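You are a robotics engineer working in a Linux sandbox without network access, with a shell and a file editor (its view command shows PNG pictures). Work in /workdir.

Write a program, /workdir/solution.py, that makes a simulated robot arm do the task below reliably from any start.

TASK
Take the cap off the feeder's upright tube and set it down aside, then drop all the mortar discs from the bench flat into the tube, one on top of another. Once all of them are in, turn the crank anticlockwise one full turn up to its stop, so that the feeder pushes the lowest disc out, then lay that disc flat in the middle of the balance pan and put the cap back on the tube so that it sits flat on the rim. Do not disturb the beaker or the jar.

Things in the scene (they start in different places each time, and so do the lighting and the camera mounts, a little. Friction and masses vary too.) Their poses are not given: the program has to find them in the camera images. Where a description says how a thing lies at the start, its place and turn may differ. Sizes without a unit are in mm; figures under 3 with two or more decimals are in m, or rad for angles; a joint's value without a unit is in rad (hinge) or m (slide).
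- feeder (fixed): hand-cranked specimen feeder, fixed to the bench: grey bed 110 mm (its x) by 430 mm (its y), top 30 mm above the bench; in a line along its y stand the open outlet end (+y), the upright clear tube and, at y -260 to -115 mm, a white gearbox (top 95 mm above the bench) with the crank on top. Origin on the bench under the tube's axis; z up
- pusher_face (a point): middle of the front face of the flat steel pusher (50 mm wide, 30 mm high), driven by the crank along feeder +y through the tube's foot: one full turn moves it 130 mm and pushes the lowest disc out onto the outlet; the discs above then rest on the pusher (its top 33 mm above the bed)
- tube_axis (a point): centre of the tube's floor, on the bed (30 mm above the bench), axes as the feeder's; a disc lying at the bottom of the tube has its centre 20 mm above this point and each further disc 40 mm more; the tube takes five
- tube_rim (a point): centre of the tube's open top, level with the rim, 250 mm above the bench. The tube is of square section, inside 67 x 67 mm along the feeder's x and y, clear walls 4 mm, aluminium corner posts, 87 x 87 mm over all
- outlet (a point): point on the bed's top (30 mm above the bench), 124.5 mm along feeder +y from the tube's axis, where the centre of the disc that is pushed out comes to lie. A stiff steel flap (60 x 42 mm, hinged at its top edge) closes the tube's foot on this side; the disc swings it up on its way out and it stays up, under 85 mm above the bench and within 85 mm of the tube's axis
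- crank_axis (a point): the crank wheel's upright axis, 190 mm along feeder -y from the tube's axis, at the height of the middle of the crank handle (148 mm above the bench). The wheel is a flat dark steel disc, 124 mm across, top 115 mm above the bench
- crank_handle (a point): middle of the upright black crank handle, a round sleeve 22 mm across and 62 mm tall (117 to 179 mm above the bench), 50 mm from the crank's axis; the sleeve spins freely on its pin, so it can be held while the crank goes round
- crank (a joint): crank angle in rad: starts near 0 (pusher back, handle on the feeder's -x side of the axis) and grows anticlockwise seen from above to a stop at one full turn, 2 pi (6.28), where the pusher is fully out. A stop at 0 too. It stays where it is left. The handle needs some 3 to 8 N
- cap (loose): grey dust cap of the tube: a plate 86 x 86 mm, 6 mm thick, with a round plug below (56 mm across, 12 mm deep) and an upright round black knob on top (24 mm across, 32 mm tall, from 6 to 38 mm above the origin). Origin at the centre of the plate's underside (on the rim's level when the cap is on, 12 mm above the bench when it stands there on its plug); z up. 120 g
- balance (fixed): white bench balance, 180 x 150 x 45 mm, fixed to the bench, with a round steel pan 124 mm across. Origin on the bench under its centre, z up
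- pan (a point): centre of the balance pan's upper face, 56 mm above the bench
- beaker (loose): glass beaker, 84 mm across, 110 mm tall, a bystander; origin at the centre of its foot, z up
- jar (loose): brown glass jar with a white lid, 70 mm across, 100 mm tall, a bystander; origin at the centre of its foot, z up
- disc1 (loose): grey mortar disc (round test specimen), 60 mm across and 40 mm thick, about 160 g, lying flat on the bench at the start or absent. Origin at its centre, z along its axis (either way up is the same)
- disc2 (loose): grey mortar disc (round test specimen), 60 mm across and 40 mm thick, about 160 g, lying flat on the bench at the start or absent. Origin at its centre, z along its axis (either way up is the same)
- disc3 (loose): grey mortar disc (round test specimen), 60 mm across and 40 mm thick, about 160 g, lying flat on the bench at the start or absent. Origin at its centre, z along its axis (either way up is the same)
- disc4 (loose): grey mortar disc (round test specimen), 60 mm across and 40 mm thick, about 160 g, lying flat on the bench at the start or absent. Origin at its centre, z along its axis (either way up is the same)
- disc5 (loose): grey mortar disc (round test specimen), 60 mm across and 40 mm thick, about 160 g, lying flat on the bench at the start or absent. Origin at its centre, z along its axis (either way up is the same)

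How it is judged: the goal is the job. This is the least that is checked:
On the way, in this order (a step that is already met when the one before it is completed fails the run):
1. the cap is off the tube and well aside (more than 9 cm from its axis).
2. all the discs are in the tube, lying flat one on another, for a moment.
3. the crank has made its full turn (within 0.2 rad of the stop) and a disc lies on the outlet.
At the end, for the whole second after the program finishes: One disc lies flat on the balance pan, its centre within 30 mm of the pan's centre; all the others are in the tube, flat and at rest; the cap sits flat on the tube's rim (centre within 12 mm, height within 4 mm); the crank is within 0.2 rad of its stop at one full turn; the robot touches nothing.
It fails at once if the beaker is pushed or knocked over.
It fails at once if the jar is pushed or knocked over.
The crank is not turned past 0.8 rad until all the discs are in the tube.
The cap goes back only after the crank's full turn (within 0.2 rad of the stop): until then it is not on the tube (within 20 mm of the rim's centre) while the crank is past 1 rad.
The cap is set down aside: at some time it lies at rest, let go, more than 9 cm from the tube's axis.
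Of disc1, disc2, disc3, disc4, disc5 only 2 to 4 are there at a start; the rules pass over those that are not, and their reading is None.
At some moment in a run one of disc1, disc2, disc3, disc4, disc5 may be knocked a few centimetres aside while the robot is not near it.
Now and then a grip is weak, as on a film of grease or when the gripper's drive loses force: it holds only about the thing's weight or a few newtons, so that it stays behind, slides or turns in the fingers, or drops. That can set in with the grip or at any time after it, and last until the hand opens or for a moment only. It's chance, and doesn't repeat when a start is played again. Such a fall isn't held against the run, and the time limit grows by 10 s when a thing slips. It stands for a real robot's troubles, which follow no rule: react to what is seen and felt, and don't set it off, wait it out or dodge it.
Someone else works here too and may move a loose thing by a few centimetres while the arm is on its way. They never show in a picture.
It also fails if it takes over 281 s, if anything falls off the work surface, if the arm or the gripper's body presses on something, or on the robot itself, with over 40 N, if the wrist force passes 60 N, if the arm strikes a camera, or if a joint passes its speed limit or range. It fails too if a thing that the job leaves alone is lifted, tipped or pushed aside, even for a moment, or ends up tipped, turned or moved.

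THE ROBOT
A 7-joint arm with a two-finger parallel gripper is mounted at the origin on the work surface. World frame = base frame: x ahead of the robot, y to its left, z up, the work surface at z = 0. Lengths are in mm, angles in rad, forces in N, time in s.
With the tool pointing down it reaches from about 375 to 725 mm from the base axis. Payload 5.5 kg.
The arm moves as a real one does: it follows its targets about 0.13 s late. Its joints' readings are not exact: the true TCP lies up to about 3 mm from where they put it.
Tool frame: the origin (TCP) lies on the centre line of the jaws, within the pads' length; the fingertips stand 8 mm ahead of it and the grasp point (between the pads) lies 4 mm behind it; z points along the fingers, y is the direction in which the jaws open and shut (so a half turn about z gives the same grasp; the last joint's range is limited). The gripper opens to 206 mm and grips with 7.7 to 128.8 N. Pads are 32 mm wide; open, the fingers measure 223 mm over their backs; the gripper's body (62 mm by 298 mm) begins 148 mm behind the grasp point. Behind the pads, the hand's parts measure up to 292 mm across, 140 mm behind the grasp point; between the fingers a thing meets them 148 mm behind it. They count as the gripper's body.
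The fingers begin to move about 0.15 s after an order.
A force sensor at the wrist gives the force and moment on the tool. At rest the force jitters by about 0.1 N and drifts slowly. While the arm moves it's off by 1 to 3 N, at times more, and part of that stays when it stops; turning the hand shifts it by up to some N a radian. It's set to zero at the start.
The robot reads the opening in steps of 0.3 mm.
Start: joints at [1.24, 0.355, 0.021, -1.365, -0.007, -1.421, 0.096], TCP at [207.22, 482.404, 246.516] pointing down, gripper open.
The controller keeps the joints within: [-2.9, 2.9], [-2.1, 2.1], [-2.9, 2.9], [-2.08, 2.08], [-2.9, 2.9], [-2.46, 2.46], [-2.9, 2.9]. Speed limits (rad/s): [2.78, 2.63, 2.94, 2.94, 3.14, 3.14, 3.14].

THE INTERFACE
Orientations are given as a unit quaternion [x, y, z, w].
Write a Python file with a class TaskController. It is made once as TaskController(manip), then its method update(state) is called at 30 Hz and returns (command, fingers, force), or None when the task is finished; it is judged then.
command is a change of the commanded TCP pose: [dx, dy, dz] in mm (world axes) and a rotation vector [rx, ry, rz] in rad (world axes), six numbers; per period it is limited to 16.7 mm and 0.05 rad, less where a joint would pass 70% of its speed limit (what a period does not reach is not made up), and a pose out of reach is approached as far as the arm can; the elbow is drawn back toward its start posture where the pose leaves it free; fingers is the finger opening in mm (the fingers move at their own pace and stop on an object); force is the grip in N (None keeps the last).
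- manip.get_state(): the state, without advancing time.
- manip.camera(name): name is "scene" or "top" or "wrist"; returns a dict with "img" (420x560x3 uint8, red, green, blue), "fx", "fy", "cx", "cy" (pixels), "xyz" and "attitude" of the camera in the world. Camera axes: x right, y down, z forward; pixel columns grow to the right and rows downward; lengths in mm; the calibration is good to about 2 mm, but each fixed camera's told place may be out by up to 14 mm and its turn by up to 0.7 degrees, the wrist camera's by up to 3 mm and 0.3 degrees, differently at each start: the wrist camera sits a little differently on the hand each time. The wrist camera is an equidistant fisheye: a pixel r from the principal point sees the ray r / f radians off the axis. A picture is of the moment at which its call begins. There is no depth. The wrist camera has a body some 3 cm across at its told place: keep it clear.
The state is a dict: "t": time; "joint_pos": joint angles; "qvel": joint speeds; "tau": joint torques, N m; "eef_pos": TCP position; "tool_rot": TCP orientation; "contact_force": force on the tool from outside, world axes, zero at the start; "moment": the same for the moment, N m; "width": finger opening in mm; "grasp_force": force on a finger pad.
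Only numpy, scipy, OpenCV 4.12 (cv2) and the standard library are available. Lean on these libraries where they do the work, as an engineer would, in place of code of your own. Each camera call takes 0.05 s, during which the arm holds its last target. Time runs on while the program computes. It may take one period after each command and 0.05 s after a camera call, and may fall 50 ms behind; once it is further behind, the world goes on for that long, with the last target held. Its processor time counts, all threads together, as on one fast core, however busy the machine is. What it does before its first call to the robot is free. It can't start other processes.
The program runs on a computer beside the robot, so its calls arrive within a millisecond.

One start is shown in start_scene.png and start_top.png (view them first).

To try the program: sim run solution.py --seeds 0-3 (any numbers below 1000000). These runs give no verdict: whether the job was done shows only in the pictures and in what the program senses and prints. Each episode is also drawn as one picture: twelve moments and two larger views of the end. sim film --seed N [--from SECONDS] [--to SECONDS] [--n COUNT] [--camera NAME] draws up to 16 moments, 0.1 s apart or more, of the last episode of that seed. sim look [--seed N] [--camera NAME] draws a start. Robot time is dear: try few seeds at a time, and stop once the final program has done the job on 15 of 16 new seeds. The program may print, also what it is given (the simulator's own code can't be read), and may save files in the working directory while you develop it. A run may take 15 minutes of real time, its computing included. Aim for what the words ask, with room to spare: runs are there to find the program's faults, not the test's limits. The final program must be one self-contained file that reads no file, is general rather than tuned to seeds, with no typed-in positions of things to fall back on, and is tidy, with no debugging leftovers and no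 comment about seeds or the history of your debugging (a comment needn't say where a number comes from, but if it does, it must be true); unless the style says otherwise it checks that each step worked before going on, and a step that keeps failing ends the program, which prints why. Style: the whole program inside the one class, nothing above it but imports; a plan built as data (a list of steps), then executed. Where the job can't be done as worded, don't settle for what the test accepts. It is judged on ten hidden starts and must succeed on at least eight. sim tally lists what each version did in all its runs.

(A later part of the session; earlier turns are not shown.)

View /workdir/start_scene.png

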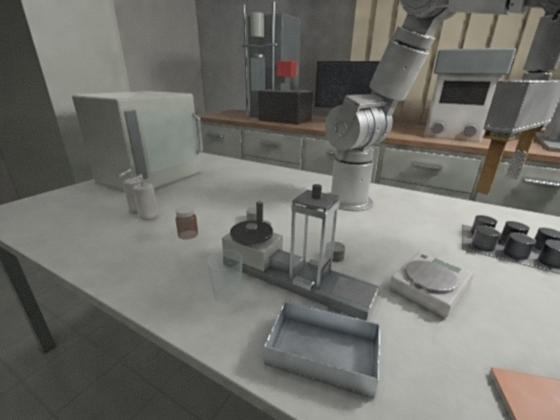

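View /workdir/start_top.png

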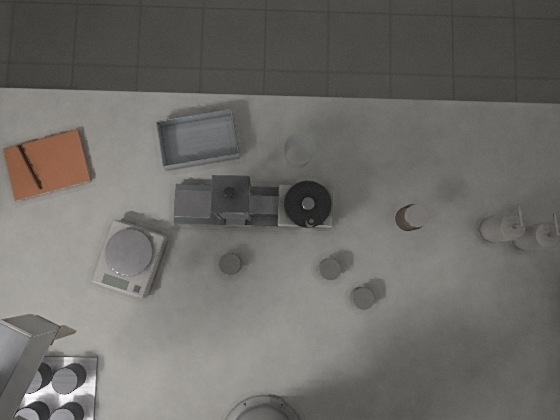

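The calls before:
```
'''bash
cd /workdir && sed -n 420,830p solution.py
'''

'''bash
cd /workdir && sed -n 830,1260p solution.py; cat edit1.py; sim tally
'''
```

```text
            seen = width != self.PLATE_WIDTH and find(self.view(), thing.pos[:2], 50, 0.42)
            seen = seen or (self.tilt(thing.rot) > 0.15 and thing)
            self.require(seen, f"the {kind} is not under the hand")
            moved, turned = seen.pos - thing.pos, self.tilt(thing.rot.inv() * seen.rot)
            thing = seen
            self.remember(kind, thing)
            if np.linalg.norm(moved) < 10 and turned < 0.25:
                break
            yield from self.rise(thing.pos[2] + 110)
        else:
            raise self.Setback(f"the {kind} keeps moving")
        hand = self.Pose(hand.pos + moved, hand.rot)
        yield from self.move(self.raised(hand, 30), 80)
        if room < 8 or self.tilt(thing.rot) > 0.01:     # a tilted thing's height is only roughly known
            yield from self.feel_down(hand.pos[2], 10)
        else:
            yield from self.move(hand, 80)
        yield from self.settle(1.5)
        yield from self.grip(kind, width, self.GRIP_FORCE)
        self.in_hand = self.relative(self.hand(), thing)

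    def choose_grasp(self, kind, thing, yaw):
        """(hand pose, width gripped, opening, room around the hand), preferably near a yaw."""
        axis, tilt = thing.rot.apply(self.UP), self.tilt(thing.rot)
        if kind == "disc":
            axis, width = np.copysign(1, axis[2]) * axis, 2 * self.DISC_RADIUS
        else:
            width = self.KNOB_WIDTH if axis[2] > 0.5 else self.PLATE_WIDTH
        if tilt > 0.15:     # the jaws close along a level line
            headings = np.arctan2(axis[1], axis[0]) + np.array([0, np.pi])
            leans = [0, 0.25, -0.25, 0.5, -0.5] + [tilt, -tilt] * int(tilt < 0.7)
        else:
            headings = (yaw + np.arange(24) * np.pi / 12 if kind == "disc"
                        else self.spin(thing.rot) + np.arange(4) * np.pi / 2)
            leans = [0, 0.12, -0.12, 0.24, -0.24]
        options = []
        for heading, lean in itertools.product(headings, leans):
            rot = Rotation.from_euler("ZY", [heading, lean]) * self.DOWN
            askew = np.arccos(np.clip(-rot.apply(self.UP) @ axis, -1, 1))
            if width == self.KNOB_WIDTH:
                pos = thing.pos + self.CAP_GRIP_Z * axis
            else:
                pos = thing.pos - rot.apply([0, 0, self.DISC_GRIP_Z if askew < 0.3 else 0])
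                pos[2] = max(pos[2], self.floor_at(thing.pos[:2]) + 11)
            hand = self.Pose(pos - rot.apply([0, self.jaw_line, 0]), rot)
            if self.within_reach(hand):
                cost = 2 * abs(self.wrap(heading - yaw)) + 3 * abs(lean) + 7 * (askew > self.ASKEW) + 8 * askew
                options += [(cost - margin / 7, hand, width + margin) for margin in (28, 14)]
        obstacles = self.obstacles(thing)
        best, choice = -np.inf, None
        for cost, hand, opening in sorted(options, key=lambda option: option[0]):
            if self.AMPLE_ROOM - cost <= best:
                break
            room = min(self.clearance(hand, opening, obstacles), self.AMPLE_ROOM)
            if room > 1 and room - cost > best:
                best, choice = room - cost, (hand, width, opening, room)
        self.require(choice, f"no way to grip the {kind}")
        return choice

    def carry_to(self, pose):
        """Brings the held thing to a pose, and makes sure that it still sits upright in the hand."""
        yield from self.travel(self.hand_for(pose))
        self.require((yield from self.measure_in_hand()), f"the {self.held} is not seen in the hand")
        self.require(abs(self.pitch_in_hand()) < self.ASKEW, f"the {self.held} has turned in the hand")

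    def lay_aside(self):
        """Sets the held thing down flat on a free part of the bench."""
        spot = self.free_spot()
        yield from self.travel(self.hand_for(self.raised(spot, 35)))
        if abs(self.pitch_in_hand()) < self.MAX_LEAN:
            yield from self.measure_in_hand()
            if abs(self.pitch_in_hand()) > self.ASKEW:
                spot = self.free_spot()
                yield from self.travel(self.hand_for(self.raised(spot, 35)))
        yield from self.set_down(spot)

    def set_down(self, goal, creep=8.0):
        """Lowers the held thing, the last bit by feel, until it rests at the goal, and lets go."""
        hand = self.hand_for(goal)
        yield from self.move(self.raised(hand, creep + 14), 80)
        yield from self.settle(1.0)
        yield from self.feel_down(hand.pos[2] - 14, self.TOUCH_SPEED, hand.pos[2] + creep)
        if goal.pos[2] == self.RIM_Z:
            self.require(self.hand().pos[2] - hand.pos[2] < 8, "the cap's plug met the rim")
        yield from self.let_go()
        yield from self.rise(hand.pos[2] + 55)

    def free_hand(self):
        """After a setback: puts down what is still held, and comes clear."""
        if self.held in ("disc", "cap"):
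            try:
                yield from self.move(self.raised(self.target, 10), 60, guarded=False)
                yield from self.lay_aside()
                return
            except self.Setback as setback:
                print(f"While freeing the hand: {setback}")
        yield from self.let_go()
        rise = np.clip(self.HIGH_Z + 20 - self.target.pos[2], 0, 60)
        yield from self.move(self.raised(self.target, rise), 120, guarded=False)

    def grip(self, kind, width, force):
        self.approach_opening, self.opening, self.grip_force = self.opening, 0.0, force
        steady = 0
        for _ in range(60):
            yield from self.tick(self.target)
            steady = steady + 1 if self.state["grasp_force"] > 0.7 * force else 0
            if steady > 4 or self.state["width"] < width - 8:
                break
        self.require(abs(self.state["width"] - width) < 4, f"the fingers missed the {kind}")
        self.held, self.held_width = kind, self.state["width"]

    def open_fingers(self):
        """Orders the fingers open, and notes that what they held comes to rest below."""
        if self.held in ("disc", "cap"):
            place = self.compose(self.hand(), self.in_hand).pos[:2]
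            self.remember(self.held, self.resting(self.held, place))
            self.let_in += self.held == "disc" and np.linalg.norm(place - self.tube) < 80
        if self.opening == 0:
            self.opening = self.approach_opening
        self.held = None

    def let_go(self):
        self.open_fingers()
        for _ in range(45):
            yield from self.tick(self.target, guarded=False)
            if self.state["width"] > self.opening - 6:
                break

    def remember(self, kind, pose):
        if kind == "cap":
            self.cap = pose
        else:
            self.discs[-1] = pose

    def note_disc(self, disc):
        self.discs = [old for old in self.discs if not self.any_near([old], disc.pos[:2])] + [disc]

    def note_discs_around(self, view, place):
        for disc in self.clear_discs(view, self.disc_candidates(view, place, 160)):
            self.note_disc(disc)

    @staticmethod
    def any_near(things, place):
        """True if a thing is nearer to a place than a second disc could lie."""
        return any(np.linalg.norm(thing.pos[:2] - place) < 52 for thing in things)

    def pitch_in_hand(self):
        """How far the held thing's axis is turned about the jaws' line."""
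        x, _, z = self.in_hand.rot.apply(self.UP)
        return np.arctan2(x, -z) if self.held == "cap" or z < 0 else np.arctan2(-x, z)

    def hand_for(self, goal):
        """The hand pose that puts the held thing at the goal, as upright as the hand can lean."""
        pitch = self.pitch_in_hand()
        lean = np.clip(pitch, -self.MAX_LEAN, self.MAX_LEAN) if abs(pitch) > self.ASKEW else 0.0
        yaw, left = goal.rot.as_euler("ZYX")[0], abs(pitch - lean) if lean else 0.0
        if self.held == "cap":
            yaw -= 0 if lean else self.spin(self.DOWN * self.in_hand.rot)
            edges = [(28, self.PLUG_DEPTH), (self.PLATE_WIDTH / 2, 0)]
        else:
            edges = [(self.DISC_RADIUS, self.DISC_THICKNESS / 2)]
        lift = max(radius * np.sin(left) + depth * np.cos(left) for radius, depth in edges) - edges[0][1]
        rot = self.pointing_down(yaw) * Rotation.from_euler("y", lean)
        return self.Pose(goal.pos + lift * self.UP - rot.apply(self.in_hand.pos), rot)

    def hand_on_crank(self, angle):
        rot = self.pointing_down(self.feeder_yaw)
        return self.Pose(np.r_[self.handle_at(angle), self.HANDLE_GRIP_Z] - rot.apply([0, self.jaw_line, 0]), rot)

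    # ------------------------------------------------------------------ moving

    def tick(self, pose, guarded=True):
        """One period towards a pose, watching the wrist force and the grip."""
        command = np.r_[pose.pos - self.target.pos, (pose.rot * self.target.rot.inv()).as_rotvec()]
        self.target = pose
        yield command
        if not guarded:
            return
        force = np.asarray(self.state["contact_force"])
        if np.linalg.norm(force) > self.FORCE_LIMIT:
            if self.held == "handle":
                self.open_fingers()
            give = self.hand().pos + 3 * force / np.linalg.norm(force)
            yield from self.tick(self.Pose(give, pose.rot), guarded=False)
            raise self.Setback("the hand met something")
        if self.held and self.state["width"] < self.held_width - 5:
            kind = self.held
            self.open_fingers()
            raise self.Setback(f"the {kind} slipped out of the hand")

    def move(self, goal, speed=SPEED, guarded=True):
        """A smooth move, in bearing and radius about the base so that it keeps within reach."""
        start, end = (np.r_[self.polar(pose.pos[:2]), pose.pos[2], self.angles(pose.rot)] for pose in (self.target, goal))
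        span = end - start
        length = np.linalg.norm(span[:3] * [max(start[1], end[1]), 1, 1])
        turn = np.linalg.norm(span[3:] * [1, 2, 2])
        if length < 0.05 and turn < 1e-4:
            return
        duration = max(np.pi / 2 * length / speed, np.pi / 2 * turn / self.TURN_SPEED, np.sqrt(length / 300))
        count = int(duration / self.PERIOD) + 1
        for i in range(1, count + 1):
            now = start + span * (1 - np.cos(np.pi * i / count)) / 2
            pose = self.Pose(np.r_[now[1] * self.direction(now[0]), now[2]],
                             Rotation.from_euler("ZYX", now[3:]) * self.DOWN)
            yield from self.tick(pose, guarded)

    def travel(self, goal, last_speed=SPEED):
        """Up, across with the hand upright, and down."""
        if np.linalg.norm(goal.pos[:2] - self.target.pos[:2]) > 15 or (goal.rot * self.target.rot.inv()).magnitude() > 0.2:
            height = max(self.safe_height(goal.pos[:2]), goal.pos[2])
            yield from self.rise(height)
            if self.tilt(self.target.rot) > 0.05:
                yield from self.move(self.Pose(self.target.pos, self.pointing_down(self.angles(self.target.rot)[0])))
            yield from self.move(self.Pose(np.r_[goal.pos[:2], height], self.pointing_down(self.angles(goal.rot)[0])))
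            if height > goal.pos[2] + 1:
                yield from self.settle(6.0)
        yield from self.move(goal, last_speed)

    def safe_height(self, end, start=None):
        """The TCP height at which the fingers, their load and the hand's body clear a way."""
        ends = [self.polar(xy) for xy in (self.target.pos[:2] if start is None else start, end)]
        way = [radius * self.direction(bearing) for bearing, radius in np.linspace(*ends, 40)]
        obstacles = self.obstacles()
        distance = cKDTree(way).query(obstacles[:, :2])[0]
        beside, below = {"disc": (65, 62), "cap": (90, 62)}.get(self.held, (125, 30))
        return max(np.max(obstacles[distance < beside, 2], initial=50) + below,
                   np.max(obstacles[distance < 190, 2], initial=0) - 110)

    def within_reach(self, hand):
        """The wrist is in reach, not twisted to its limit, and not stretched in line with the forearm."""
        bearing, radius = self.polar(self.backed_off(hand, 400).pos[:2])
        return (max(self.NEAR_REACH, np.hypot(*hand.pos[:2]) - 130) < radius < self.FAR_REACH
                and abs(self.wrap(self.angles(hand.rot)[0] - bearing)) < 2.3)

    def rise(self, height):
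        if height > self.target.pos[2]:
            yield from self.move(self.at_height(self.target, height))

    def settle(self, tolerance=1.0):
        """Waits until the arm is at its target, and makes up for what the controller has cut short."""
        goal = self.target
        for _ in range(3):
            misses = []
            for _ in range(42):
                yield from self.tick(goal)
                hand = self.hand()
                misses.append(np.r_[hand.pos - goal.pos, (hand.rot * goal.rot.inv()).as_rotvec()])
                recent = np.array(misses[-4:])
                if (len(recent) == 4 and np.linalg.norm(recent[:, :3], axis=1).max() < tolerance
                        and np.abs(recent[:, 3:]).max() < 0.008 * max(tolerance, 1)):
                    return
            miss = np.mean(misses[-15:], axis=0)
            if np.linalg.norm(miss[:3]) < 1.5 and np.abs(miss[3:]).max() < 0.008:
                return
            self.target = self.Pose(goal.pos + miss[:3], Rotation.from_rotvec(miss[3:]) * goal.rot)
            if np.linalg.norm(self.state["contact_force"]) > self.STOP_FORCE:
                break
            yield from self.move(goal, 100)
        self.target = self.hand()
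        raise self.Setback("the arm does not reach its target")

    def resting_force(self):
        samples = []
        for _ in range(4):
            yield from self.tick(self.target)
            samples.append(self.state["contact_force"])
        return np.median(samples, axis=0)

    def feel_down(self, lowest, speed, slow_below=np.inf):
        """Creeps down to a height; True, with the pressure taken off, if it touches before."""
        rest = yield from self.resting_force()
        while self.state["eef_pos"][2] > lowest + 1 and self.target.pos[2] > lowest - 3:
            hurry = 3 if self.target.pos[2] > slow_below else 1
            yield from self.tick(self.raised(self.target, -hurry * speed * self.PERIOD))
            if self.state["contact_force"][2] - rest[2] > self.TOUCH_FORCE:
                yield from self.tick(self.at_height(self.target, self.state["eef_pos"][2] + 1.5), guarded=False)
                return True
        yield from self.tick(self.at_height(self.target, lowest))
        return False

    # ------------------------------------------------------------------ the bench as known

    def set_tube(self, place):
        self.tube = place
        x, y = self.tube - self.wheel
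        self.feeder_yaw = self.wrap(np.arctan2(y, x) - np.pi / 2)

    def on_feeder(self, x, y):
        return self.tube + x * self.direction(self.feeder_yaw) + y * self.direction(self.feeder_yaw + np.pi / 2)

    def slab(self, pose, xs, ys, z, radius=np.inf):
        """Points over a rectangle of a thing's own frame, cut round at a radius."""
        x, y = np.meshgrid(*[np.linspace(low, high, int((high - low) / 8) + 2) for low, high in (xs, ys)])
        return pose.pos + pose.rot.apply(np.dstack([x, y, 0 * x + z])[np.hypot(x, y) <= radius])

    def fixtures(self):
        """Points on top of the feeder and the balance."""
        feeder = self.upright(self.tube, 0)
        return np.vstack([
            self.slab(feeder, (-55, 55), (-260, 170), self.BED_Z),
            self.slab(feeder, (-55, 55), (-260, -115), self.GEARBOX_Z),
            self.slab(feeder, (-25, 25), (-115, -35), self.PUSHER_Z),
            self.slab(feeder, (-30, 30), (35, self.flap_reach()), self.FLAP_Z),
            *[self.slab(feeder, (-44, 44), (-44, 44), z) for z in (80, 160, self.RIM_Z)],
            self.slab(self.upright(self.wheel, 0), (-62, 62), (-62, 62), self.WHEEL_Z, 63),
            self.slab(self.upright(self.handle_at(self.crank_angle), 0), (-11, 11), (-11, 11), self.HANDLE_TOP_Z + 3),
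            self.slab(self.balance, (-90, 90), (-75, 75), 0),
            self.slab(self.upright(self.pan, 0), (-62, 62), (-62, 62), self.PAN_Z, 63)])

    def obstacles(self, without=None):
        """Points on top of everything on the bench, except the given thing and the held one."""
        parts = [self.fixtures(), np.c_[self.clutter, np.full(len(self.clutter), 110.0)]]
        for disc in self.discs[:-1] if self.held == "disc" else self.discs:
            if disc is not without:
                parts += [self.slab(disc, (-30, 30), (-30, 30), z, 32) for z in (-20, 20)]
        if self.cap and self.cap is not without and self.held != "cap":
            parts += [self.slab(self.cap, (-half, half), (-half, half), z) for half, z in ((43, 6), (12, 38), (22, -12))]
        return np.vstack(parts)

    def floor_at(self, place):
        """The height at which a thing comes to rest that falls on a place."""
        x, y, _ = self.relative(self.upright(self.tube, 0), self.upright(place, 0)).pos
        u, v, _ = self.relative(self.balance, self.upright(place, 0)).pos
        floors = [(max(abs(x), abs(y)) < 44, self.RIM_Z),
                  (np.linalg.norm(place - self.wheel) < 62, self.WHEEL_Z),
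                  (abs(x) < 55 and -260 < y < -115, self.GEARBOX_Z),
                  (abs(x) < 25 and -115 < y < 0, self.PUSHER_Z),
                  (abs(x) < 30 and 0 < y < self.flap_reach() + 15, self.FLAP_Z),
                  (abs(x) < 55 and -260 < y < 170, self.BED_Z),
                  (np.linalg.norm(place - self.pan) < 62, self.PAN_Z),
                  (abs(u) < 90 and abs(v) < 75, self.BALANCE_Z)]
        return next((z for inside, z in floors if inside), 0.0)

    def flap_reach(self):
        """How far along the feeder the flap stands out: it swings up once the crank is turned."""
        return 85.0 if self.crank_angle > 1 else 44.0

    def floors_near(self, place, reach):
        steps = np.linspace(-reach, reach, 9)
        return sorted({self.floor_at(place + offset) for offset in itertools.product(steps, steps)})

    def rest_height(self, kind, floor):
        if kind == "disc":
            return floor + self.DISC_THICKNESS / 2
        return floor if floor == self.RIM_Z else floor + self.PLUG_DEPTH

    def resting(self, kind, place, yaw=None):
        return self.upright(place, self.rest_height(kind, self.floor_at(place)), yaw)

    def handle_at(self, angle):
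        return self.wheel + self.CRANK_RADIUS * self.direction(self.feeder_yaw + np.pi + angle)

    def clearance(self, hand, opening, obstacles):
        """Least distance from the obstacles to the hand and the space it comes down through."""
        local = hand.rot.inv().apply(obstacles - hand.pos)
        finger_y = opening / 2 + 5
        # x, y, half length, half width and leading z of the fingers, body, camera and wrist
        blocks = [(0, finger_y, 16, 5, 8), (0, -finger_y, 16, 5, 8), (0, 0, 31, 149, -144),
                  (55, -22, 35, 22, -228), (0, 0, 70, 70, -280)]
        return min(np.linalg.norm(np.maximum(np.c_[np.abs(local[:, :2] - (x, y)) - (dx, dy), local[:, 2] - z], 0),
                                  axis=1).min() for x, y, dx, dy, z in blocks)

    def free_spot(self):
        """A pose for the held thing on the open bench, with room for the hand that puts it there."""
        obstacles = self.obstacles()
        spots = np.array([radius * self.direction(bearing) for radius in np.arange(self.NEAR_REACH + 55, 640, 20)
                          for bearing in np.arange(-1.0, 1.0, 0.04)])
        room = cKDTree(obstacles[:, :2]).query(spots)[0]
        merit = np.minimum(room, 120) - 0.1 * np.linalg.norm(spots - self.target.pos[:2], axis=1)
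        for index in np.argsort(-merit)[:60]:
            for turn in (0, 1, -1, 2, -2, 3, -3) if room[index] > 65 else ():
                spot = self.resting(self.held, spots[index], self.feeder_yaw + turn * np.pi / 4)
                hand = self.hand_for(spot)
                if self.within_reach(hand) and self.clearance(hand, self.approach_opening, obstacles) > 30:
                    return spot
        raise self.Setback("no free place on the bench")

    # ------------------------------------------------------------------ finding things in pictures

    def find_feeder(self, top):
        """The wheel is the dark one of the large round plates; the cap stands at a known distance."""
        plates = self.match(top, self.plate_outline, self.upright(self.WORK_CENTRE, self.WHEEL_Z), self.WORK_HALF, 2.5)
        wheel = min((pose for score, pose in plates[:6] if score > 0.6), default=None,
                    key=lambda pose: self.colour(top, pose.pos, 45).mean())
        self.require(wheel, "the crank wheel is not seen")
        self.wheel = wheel.pos[:2]
        options = []
        for yaw in np.arange(-np.pi, np.pi, 0.03):
            tube = self.wheel - self.CRANK_Y * self.direction(yaw + np.pi / 2)
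            knob = self.colour(top, np.r_[tube, self.RIM_Z + 38], 8).mean()
            score, pose = self.match(top, self.feeder_outline, self.upright(tube, 0, yaw), 3, 2.5)[0]
            options.append((score - knob / 200, pose.pos[:2]))
        self.set_tube(max(options, key=lambda option: option[0])[1])

    def find_balance(self, top):
        plates = self.match(top, self.plate_outline, self.upright(self.WORK_CENTRE, self.PAN_Z), self.WORK_HALF, 2.5)
        pans = [pose for score, pose in plates if score > 0.45 and np.linalg.norm(pose.pos[:2] - self.wheel) > 120]
        self.require(pans, "the balance is not seen")
        self.pan = pans[0].pos[:2]
        turns = [Rotation.from_euler("z", yaw) for yaw in np.arange(0, np.pi, 0.06)]
        self.balance = self.match(top, lambda eye: self.rectangle(180, 150, 0),
                                  self.upright(self.pan, self.BALANCE_Z), 35, 2.5, turns)[0][1]

    def disc_candidates(self, view, centre, half):
        """What might be discs flat on the open bench: round, no brighter than it and of about its tint."""
        fixed = cKDTree(self.fixtures()[:, :2])
        bench = self.colour(view, np.r_[centre, 0], np.min(half))
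        top_face = lambda eye: self.ring(self.DISC_RADIUS, 0)
        discs = []
        for score, face in self.match(view, top_face, self.upright(centre, self.DISC_THICKNESS), half, 2.0):
            place, colour = face.pos[:2], self.colour(view, face.pos, 18)
```

```text
            place, colour = face.pos[:2], self.colour(view, face.pos, 18)
            if (score > 0.42 and 0.4 < colour.mean() / bench.mean() < 1.0
                    and -0.02 < self.tint(colour)[0] - self.tint(bench)[0] < 0.08
                    and self.NEAR_REACH - 100 < np.hypot(*place) < self.FAR_REACH
                    and fixed.query(place)[0] > 20 and not self.any_near(discs + self.jar, place)):
                score, disc = self.match(view, self.disc_outline, self.resting("disc", place), 6, 1.5)[0]
                if score > 0.44:
                    discs.append(disc)
        return discs

    def tint_error(self, view, disc):
        return np.linalg.norm(self.tint(self.colour(view, disc.pos + 20 * self.UP, 12)) - self.mortar_tint)

    def clear_discs(self, view, candidates):
        """Those candidates that have both a disc's outline and the mortar's tint."""
        fits = [self.fit_level(view, self.disc_outline, disc) for disc in candidates]
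        return [disc for score, disc in fits if score - 6 * self.tint_error(view, disc) > 0.5]

    def find_jar(self, top):
        """Where small patches of brown glass show beside a lid."""
        image, grid = self.plan_view(top, np.r_[self.WORK_CENTRE, 50], self.WORK_HALF, 3.0)
        redness = cv2.blur(self.tint(image)[..., 0], (3, 3))
        _, labels, stats, _ = cv2.connectedComponentsWithStats(np.uint8(redness > np.median(redness) + 0.075))
        places = [grid[labels == label].mean(axis=0) for label, area in enumerate(stats[:, cv2.CC_STAT_AREA])
                  if 25 < area < 450]
        # The glass shows on the side that faces the camera.
        return [self.upright(place + 22 * self.direction(self.polar(place - top.eye[:2])[0]), 50) for place in places
                if np.linalg.norm(place - self.start_pose.pos[:2]) > 160]

    def find_clutter(self, top):
        """Places where the top picture shows edges that belong to none of the known things."""
        strength, grid = self.edge_map(top)
        points = grid[::2, ::2][strength[::2, ::2] > 0.55]
        known = np.vstack([self.fixtures(), *[self.slab(disc, (-30, 30), (-30, 30), 0, 32) for disc in self.discs]])
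        return points[cKDTree(known[:, :2]).query(points)[0] > 60]

    def find_new_things(self, top, known):
        """Places where the top picture has edges that it had not at the start, the clearest first."""
        strength, grid = self.edge_map(top)
        new = np.maximum(strength - cv2.dilate(self.edge_map(self.first_top)[0], np.ones((2, 2))) - 0.2, 0)
        for thing in known:
            new[np.linalg.norm(grid - thing.pos[:2], axis=2) < 65] = 0
        new = cv2.GaussianBlur(new, (0, 0), 7)
        peaks = (new == maximum_filter(new, 31)) & (new > 0.015)
        return [place for place in grid[peaks][np.argsort(-new[peaks])]
                if np.hypot(*place) < self.FAR_REACH + 30 and np.linalg.norm(place - self.start_pose.pos[:2]) > 120]

    def edge_map(self, top):
        image, grid = self.plan_view(top, np.r_[self.WORK_CENTRE, 50], self.WORK_HALF, 3.0)
        return np.linalg.norm(self.edge_field(image), axis=2), grid + self.top_shift

    def find_wheel(self, view, reach):
        score, wheel = self.locate(view, self.plate_outline, self.upright(self.wheel, self.WHEEL_Z), reach,
                                   (5, 5, 5, 0, 0, 0))
        self.require(score > 0.5, "the crank wheel is not seen")
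        return wheel.pos[:2]

    def find_cap(self, view, place, reach, least=0.53):
        """The cap near a place: level if it can be, else leaning, or overturned on its knob."""
        spins = [Rotation.from_euler("z", yaw) for yaw in np.arange(-np.pi / 4, np.pi / 4, 0.06)]
        knobs = []
        for floor in self.floors_near(place, reach):
            guess = self.upright(place, self.rest_height("cap", floor) + 38)
            knobs += [(score + 0.1 * (self.floor_at(knob.pos[:2]) == floor), self.raised(knob, -38)) for score, knob in
                      self.match(view, lambda eye: self.ring(12, 0), guess, reach, 1.0)[:8]
                      if score > 0.4 and self.colour(view, knob.pos, 7).mean() < 0.8 * self.colour(view, knob.pos, 30).mean()]
        guesses = [cap for _, cap in sorted(knobs, key=lambda knob: -knob[0])[:8]]
        fits = []
        if guesses:
            _, cap = self.best(self.match(view, self.cap_outline, guess, 6, 1.0, spins)[0] for guess in guesses)
            level = self.fit_level(view, self.cap_outline, cap, 0.1)
            free = self.fit_solid(view, self.cap_outline, cap, (5, 5, 8, 0.1, 0.1, 0.1))
            if max(level[0], free[0]) > least:
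                tilted = free[0] > level[0] and self.tilt(free[1].rot) > 0.07
                return free[1] if tilted else level[1]
            leaning = [lean * spin for lean in self.leans((0.15, 0.3, 0.45), 12) for spin in spins[::2]]
            _, cap = self.best(self.match(view, self.cap_outline, self.raised(guess, 8), 22, 1.5, leaning)[0]
                               for guess in guesses[:2])
            fits.append(self.fit_solid(view, self.cap_outline, cap, (5, 5, 12, 0.1, 0.1, 0.1)))
        overturned = [Rotation.from_euler("ZY", [yaw, 2.34]) for yaw in np.arange(0, 2 * np.pi, 0.1)]
        for _, cap in self.match(view, self.cap_outline, self.upright(place, 35, 0), reach, 1.5, overturned)[:2]:
            _, cap = self.match(view, self.cap_outline, cap._replace(rot=Rotation.identity()), 6, 1.0, overturned)[0]
            fits.append(self.fit_solid(view, self.cap_outline, cap, (5, 5, 0, 0.05, 0.05, 0.1)))
        score, cap = self.best(fits)
        return cap if score > 0.38 else None

    def find_disc(self, view, place, reach, least=0.53):
        """The disc near a place: flat if it can be, else on its side, leaning, or lodged on the rim."""
        floors = self.floors_near(place, reach)

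        def candidates(floors, rise, turns, step, tint_tolerance):
            found = []
            for floor in floors:
                peaks = self.match(view, self.disc_outline, self.upright(place, floor + rise), reach, step, turns)
                found += [(score - np.linalg.norm(pose.pos[:2] - place) / 600, pose) for score, pose in peaks[:8]
                          if self.floor_at(pose.pos[:2]) == floor and self.could_be_disc(view, pose, tint_tolerance)]
            return [pose for _, pose in sorted(found, key=lambda item: -item[0])[:3]]

        fits = []
        for pose in candidates([z for z in floors if z < self.RIM_Z], 20, [Rotation.identity()], 1.0, 0.045):
            _, pose = self.match(view, self.disc_outline, pose, 5, 1.0)[0]
            score, pose = self.fit_level(view, self.disc_outline, pose)
            if score > 0.63:
                return pose
            if score > least - 0.03:
                fits.append((score + 0.15, pose))
        low, rim = [z for z in floors if z <= self.PAN_Z], [z for z in floors if z == self.RIM_Z]
        lying, leaning = self.leans([np.pi / 2], 24)[:12], self.leans((0.4, 0.75, 1.1), 16)
        for floors, rise, turns, spread, bonus in ((low, 30, lying, (5, 5, 1, 0, 0, 0.15), 0.05),
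                                                   (low, 34, leaning, (5, 5, 4, 0.15, 0.15, 0.15), 0.0),
                                                   (rim, 10, lying + leaning, (5, 5, 8, 0.15, 0.15, 0.15), 0.08)):
            for pose in candidates(floors, rise, turns, 1.5, 0.022):
                nudges = [Rotation.from_rotvec(v) for v in itertools.product(*[{-s, 0, s} for s in spread[3:]])]
                _, pose = self.match(view, self.disc_outline, pose, 7, 1.0, nudges)[0]
                score, pose = self.fit_solid(view, self.disc_outline, pose, spread)
                fits.append((score + bonus, pose))
        score, disc = self.best(fits)
        return disc if score > 0.56 else None

    def could_be_disc(self, view, pose, tint_tolerance):
        """Rules out what has not the mortar's tint, the jar, the cap and the stack in the tube."""
        return (self.tint_error(view, pose) < tint_tolerance
                and not self.any_near(self.jar, pose.pos[:2]) and np.linalg.norm(pose.pos - self.cap.pos) > 30
                and (np.linalg.norm(pose.pos[:2] - self.tube) > 60 or pose.pos[2] > self.RIM_Z))

    def leans(self, tilts, count):
        return [Rotation.from_rotvec(tilt * np.r_[self.direction(2 * np.pi * i / count), 0])
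                for tilt in tilts for i in range(count)]

    # ------------------------------------------------------------------ outlines
    # An outline is an array of rows (point, tangent) in the thing's own frame. Each is a function
    # of where the camera is in that frame.

    @staticmethod
    def ring(radius, z, count=48):
        a = np.arange(count) * 2 * np.pi / count
        return np.c_[radius * np.cos(a), radius * np.sin(a), np.full(count, z), -np.sin(a), np.cos(a), 0 * a]

    @staticmethod
    def line(start, end, count):
        along = np.subtract(end, start) / np.linalg.norm(np.subtract(end, start))
        return np.c_[np.linspace(start, end, count + 2)[1:-1], np.tile(along, (count, 1))]

    def rectangle(self, length, width, z, count=16):
        corners = [(x * length / 2, y * width / 2, z) for x, y in ((1, 1), (-1, 1), (-1, -1), (1, -1))]
        return np.vstack([self.line(corners[i - 1], corners[i], count) for i in range(4)])

    def plate_outline(self, eye):
        return self.ring(62, 0, 96)

    def handle_outline(self, eye):
        return np.vstack([self.ring(11, 0, 32), self.ring(5.5, 2, 20)])

    def rim_outline(self, eye):
        return np.vstack([self.rectangle(84, 84, 0, 24), self.rectangle(72, 72, 0, 12)])

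    def stack_outline(self, eye):
        """The top disc in the tube: only the arcs towards the corners, which no wall resembles."""
        ring = self.ring(self.DISC_RADIUS - 0.4, self.DISC_THICKNESS / 2, 96)
        return ring[np.abs(ring[:, :2]).min(axis=1) > 10]

    def cap_outline(self, eye):
        """The plate with the knob's top or, from below, with the plug's end."""
        side = self.PLATE_WIDTH - 0.6      # the edges are chamfered
        if eye[2] > 0:
            return np.vstack([self.rectangle(side, side, 6), self.ring(12, 38, 32)])
        return np.vstack([self.rectangle(side, side, 0), self.ring(28, -self.PLUG_DEPTH, 40)])

    def feeder_outline(self, eye):
        bed = [self.line((x, -115, self.BED_Z), (x, 170, self.BED_Z), 30) for x in (-55, 55)]
        return np.vstack([*bed, self.line((-55, 170, self.BED_Z), (55, 170, self.BED_Z), 14),
                          self.rectangle(86, 86, self.RIM_Z + 6)])

    def disc_outline(self, eye):
        """The face that looks at the camera, and the edges of the side as far as it shows."""
        radius, half = self.DISC_RADIUS - 0.6, self.DISC_THICKNESS / 2      # the edges are chamfered
        parts = []
        for sign in (1, -1):
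            ring = self.ring(radius, sign * half, 64)
            parts.append(ring if sign * eye[2] > half else ring[ring[:, :2] @ eye[:2] / radius > radius + 18])
        across = np.hypot(*eye[:2])
        count = int(13 * across / np.linalg.norm(eye))
        if across > radius and count > 3:
            for sign in (1, -1):
                x, y = radius * self.direction(np.arctan2(eye[1], eye[0]) + sign * np.arccos(radius / across))
                parts.append(self.line((x, y, -half), (x, y, half), count))
        return np.vstack(parts)

    # ------------------------------------------------------------------ outline matching

    def view(self, name="wrist"):
        camera = self.manip.camera(name)
        return self.View(camera["img"], np.array(camera["xyz"], float),
                         Rotation.from_quat(camera["attitude"]).as_matrix(),
                         np.array([camera["fx"], camera["fy"]]), np.array([camera["cx"], camera["cy"]]),
                         name == "wrist")

    @staticmethod
    def project(view, points):
        ray = (points - view.eye) @ view.axes
        if view.fisheye:
            off_axis = np.hypot(ray[..., 0], ray[..., 1]) + 1e-9
            scale = np.arctan2(off_axis, ray[..., 2]) / off_axis
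        else:
            scale = 1 / ray[..., 2]
        return view.centre + view.focal * ray[..., :2] * scale[..., None]

    def plan_view(self, view, centre, half, step):
        """The picture redrawn to scale on a level plane, and the world x, y of its pixels."""
        nx, ny = (np.broadcast_to(half, 2) / step).astype(int)
        grid = centre[:2] + step * np.dstack(np.meshgrid(np.arange(-nx, nx + 1), np.arange(-ny, ny + 1)))
        pixels = self.project(view, np.dstack([grid, np.full(grid.shape[:2], centre[2])]))
        return cv2.remap(view.image, pixels.astype(np.float32), None, cv2.INTER_LINEAR,
                         borderMode=cv2.BORDER_REPLICATE), grid

    def colour(self, view, centre, half):
        return trim_mean(self.plan_view(view, centre, half, half / 7)[0].reshape(-1, 3), 0.3)

    @staticmethod
    def tint(colours):
        """Red against blue and green against both, whatever the brightness."""
        return np.log(np.float32(colours) + 15) @ np.float32([[1, -0.5], [0, 1], [-1, -0.5]])

    def edge_field(self, image):
        """Edges of brightness or tint as doubled-angle vectors, of length near 1 where they are clear."""
        smooth = np.dstack([cv2.GaussianBlur(np.log(np.float32(image) + 15).mean(2), (0, 0), 0.8),
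                            cv2.GaussianBlur(2 * self.tint(image), (0, 0), 1.2)])
        gx, gy = cv2.Sobel(smooth, -1, 1, 0, scale=1 / 8), cv2.Sobel(smooth, -1, 0, 1, scale=1 / 8)
        xx, yy, xy = (gx * gx).sum(2), (gy * gy).sum(2), (gx * gy).sum(2)
        return np.dstack([xx - yy, 2 * xy]) / (xx + yy + 0.015 ** 2)[..., None]

    @staticmethod
    def placed(outline, pose, eye):
        rows = outline(pose.rot.inv().apply(eye - pose.pos))
        return pose.pos + pose.rot.apply(rows[:, :3]), pose.rot.apply(rows[:, 3:])

    def match(self, view, outline, guess, reach, step, turns=(Rotation.identity(),)):
        """Slides an outline over a level plane about a guess; (score, pose) pairs, best first."""
        def flatten(points):
            rays = points - view.eye
            return (view.eye + rays * (guess.pos[2] - view.eye[2]) / rays[:, 2:] - guess.pos)[:, :2]

        shapes = []
        for turn in turns:
            points, tangents = self.placed(outline, self.Pose(guess.pos, turn * guess.rot), view.eye)
            flat = flatten(points)
            along = flatten(points + tangents) - flat
            doubled = 2 * np.arctan2(along[:, 1], along[:, 0])
            shapes.append((np.round(flat / step).astype(int), -np.c_[np.cos(doubled), np.sin(doubled)] / len(flat)))
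        margin = np.max([np.abs(cells).max(axis=0) for cells, _ in shapes], axis=0) + 2
        image, grid = self.plan_view(view, guess.pos, reach + (margin + 0.01) * step, step)
        field = self.edge_field(image)
        scores, usual = [], np.mean([len(cells) for cells, _ in shapes])
        for cells, weights in shapes:
            template = np.zeros((*(2 * margin[::-1] + 1), 2), np.float32)
            np.add.at(template, tuple((cells + margin).T[::-1]), weights)
            # Above the score of chance, a turn that shows more outline explains more.
            scores.append(0.3 + (cv2.matchTemplate(field, template, cv2.TM_CCORR) - 0.3) * len(cells) / usual)
        best, which = np.max(scores, axis=0), np.argmax(scores, axis=0)
        peaks = sorted(np.argwhere(best == maximum_filter(best, 7)), key=lambda peak: -best[tuple(peak)])
        return [(float(best[i, j]), self.Pose(np.r_[grid[i + margin[1], j + margin[0]], guess.pos[2]],
                                              turns[which[i, j]] * guess.rot)) for i, j in peaks[:40]]

    def fit(self, view, outline, guess, spread, frame=Rotation.identity()):
        """Pulls an outline onto the nearest edges; returns (score, pose).

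        spread: how far the guess may be out along and about the frame's axes, 0 for not at all.
        """
        smooth = cv2.GaussianBlur(np.log(view.image.astype(np.float32).mean(2) + 15), (0, 0), 0.6)
        spread = np.array(spread, float)

        def moved(x):
            change = x * spread
            return self.Pose(guess.pos + frame.apply(change[:3]),
                             Rotation.from_rotvec(frame.apply(change[3:])) * guess.rot)

        x = np.zeros(6)
        for band in (3.0, 2.0, 1.5):
            pose = moved(x)
            points, tangents = self.placed(outline, pose, view.eye)
            own = pose.rot.inv().apply(points - pose.pos)
            pixels = self.project(view, points)
            along = self.project(view, points + tangents) - pixels
            normals = along[:, ::-1] * (1, -1) / np.linalg.norm(along, axis=1, keepdims=True)
            offsets = np.arange(-band - 0.5, band + 0.51, 0.125)
            probes = pixels[:, None] + offsets[:, None] * normals[:, None]
            profile = map_coordinates(smooth, [probes[..., 1], probes[..., 0]], order=3, mode="nearest", prefilter=False)
            slope = np.abs(profile[:, 8:] - profile[:, :-8])
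            peak = slope.argmax(axis=1)
            found = (slope.max(axis=1) > 0.015) & (peak > 0) & (peak < slope.shape[1] - 1)
            if found.sum() < 10:
                break
            edges = (pixels + offsets[4 + peak, None] * normals)[found]

            def misfit(x):
                pose = moved(x)
                pixels = self.project(view, pose.pos + pose.rot.apply(own[found]))
                gaps = np.sum((pixels - edges) * normals[found], axis=1) / 0.4
                return np.r_[np.sign(gaps) * np.sqrt(np.log1p(gaps ** 2)), x]    # Cauchy loss on the gaps only

            x = least_squares(misfit, x, max_nfev=10).x
        pose = moved(x)
        return self.match(view, outline, pose, 1, np.linalg.norm(pose.pos - view.eye) / view.focal[0] * 0.8)[0][0], pose

    def fit_solid(self, view, outline, guess, spread):
        """As fit, for a plain opaque thing: edges that show inside its outline count against it."""
        score, pose = self.fit(view, outline, guess, spread)
        pixels = np.round(self.project(view, self.placed(outline, pose, view.eye)[0])).astype(np.int32)
        inside = np.zeros(view.image.shape[:2], np.uint8)
        cv2.fillConvexPoly(inside, cv2.convexHull(pixels), 1)
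        for pixel in pixels:
            cv2.circle(inside, pixel.tolist(), 4, 0, -1)
        if not inside.any():
            return 0.0, pose
        x, y, width, height = cv2.boundingRect(inside)
        window = np.s_[y:y + height, x:x + width]
        strength = np.linalg.norm(self.edge_field(view.image[window]), axis=2)
        return score - 0.7 * max(strength[inside[window] > 0].mean() - 0.15, 0), pose

    def fit_level(self, view, outline, guess, spin=0.0):
        """As fit, for a thing that rests at a known height; the camera's own height may be out."""
        score, pose = self.fit(view, outline, guess, (5, 5, 3, 0, 0, spin))
        return score, self.at_height(pose, guess.pos[2])

    def locate(self, view, outline, guess, reach, spread):
        return self.fit(view, outline, self.match(view, outline, guess, reach, 1.0)[0][1], spread)

    @staticmethod
    def best(scored):
        return max(scored, key=lambda item: item[0], default=(0.0, None))

    # ------------------------------------------------------------------ poses

    def hand(self):
        return self.Pose(np.array(self.state["eef_pos"], float), Rotation.from_quat(self.state["tool_rot"]))

    def spin(self, rot):
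        """The yaw of a square thing, to within a quarter turn."""
        return self.wrap(4 * rot.as_euler("ZYX")[0]) / 4

    def angles(self, rot):
        """Yaw, pitch and roll of a hand orientation, all zero when it points straight down."""
        return (rot * self.DOWN).as_euler("ZYX")

    def pointing_down(self, yaw):
        return Rotation.from_euler("z", yaw) * self.DOWN

    def upright(self, place, z, yaw=None):
        yaw = self.feeder_yaw if yaw is None else yaw
        return self.Pose(np.r_[place, z].astype(float), Rotation.from_euler("z", yaw))

    def compose(self, outer, inner):
        return self.Pose(outer.pos + outer.rot.apply(inner.pos), outer.rot * inner.rot)

    def relative(self, outer, pose):
        return self.Pose(outer.rot.inv().apply(pose.pos - outer.pos), outer.rot.inv() * pose.rot)

    def shifted(self, pose, shift):
        return self.Pose(pose.pos + np.r_[shift, 0], pose.rot)

    def raised(self, pose, rise):
        return self.Pose(pose.pos + rise * self.UP, pose.rot)

    def at_height(self, pose, z):
        return self.raised(pose, z - pose.pos[2])

    def backed_off(self, hand, distance):
        return self.Pose(hand.pos - distance * hand.rot.apply(self.UP), hand.rot)

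    def tilt(self, rot):
        return np.arccos(np.clip(abs(rot.apply(self.UP)[2]), 0, 1))

    @staticmethod
    def direction(angle):
        return np.array([np.cos(angle), np.sin(angle)])

    @staticmethod
    def polar(place):
        return np.array([np.arctan2(place[1], place[0]), np.hypot(*place)])

    @staticmethod
    def wrap(angle):
        return (angle + np.pi) % (2 * np.pi) - np.pi
import re
t=open('solution.py').read()
def setm(name,new):
    """replace method `name` (with any decorator) by text"""
    global t
    m=re.search(r'(    @staticmethod\n)?    def '+name+r'\(.*?(?=\n    (?:def |@staticmethod|# -----)|\Z)',t,re.S)
    assert m,name
    t=t[:m.start()]+(new.strip('\n')+'\n' if new else '')+t[m.end()+(0 if new else 1):]
def rep(a,b,n=1):
    global t
    assert t.count(a)>=1,a
    t=t.replace(a,b)
def save(): open('solution.py','w').write(t)
versions 1-5: 5 runs
version 6, dev.py: 2 runs, on seeds 1-2; peak wrist force 26 N, highest fall 166 mm, largest shift of a thing to be left alone 0 mm
version 7, dev.py: 1 runs, on seeds 4; peak wrist force 3 N, highest fall 213 mm, largest shift of a thing to be left alone 0 mm
version 8, dev.py: 1 runs, on seeds 4; peak wrist force 24 N, highest fall 232 mm, largest shift of a thing to be left alone 0 mm
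version 9, dev.py: 1 runs, on seeds 3; peak wrist force 24 N, highest fall 250 mm, largest shift of a thing to be left alone 0 mm
version 10, dev.py: 1 runs, on seeds 4; peak wrist force 41 N, highest fall 241 mm, largest shift of a thing to be left alone 0 mm
version 11, dev.py: 1 runs, on seeds 4; peak wrist force 6 N, highest fall 212 mm, largest shift of a thing to be left alone 0 mm
version 12, dev.py: 1 runs, on seeds 4; peak wrist force 5 N, highest fall 212 mm, largest shift of a thing to be left alone 0 mm
version 13, dev.py: 1 runs, on seeds 4; peak wrist force 21 N, highest fall 230 mm, largest shift of a thing to be left alone 0 mm
version 14, dev.py: 4 runs, on seeds 10-13; peak wrist force 27 N, highest fall 158 mm, largest shift of a thing to be left alone 0 mm
version 15, dev.py: 1 runs, on seeds 1; peak wrist force 31 N, highest fall 208 mm, largest shift of a thing to be left alone 0 mm
version 16, dev.py: 1 runs, on seeds 1; peak wrist force 25 N, highest fall 151 mm, largest shift of a thing to be left alone 0 mm
version 17, dev.py: 1 runs, on seeds 5; peak wrist force 24 N, highest fall 166 mm, largest shift of a thing to be left alone 0 mm
The program as it stands hasn't run.
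```

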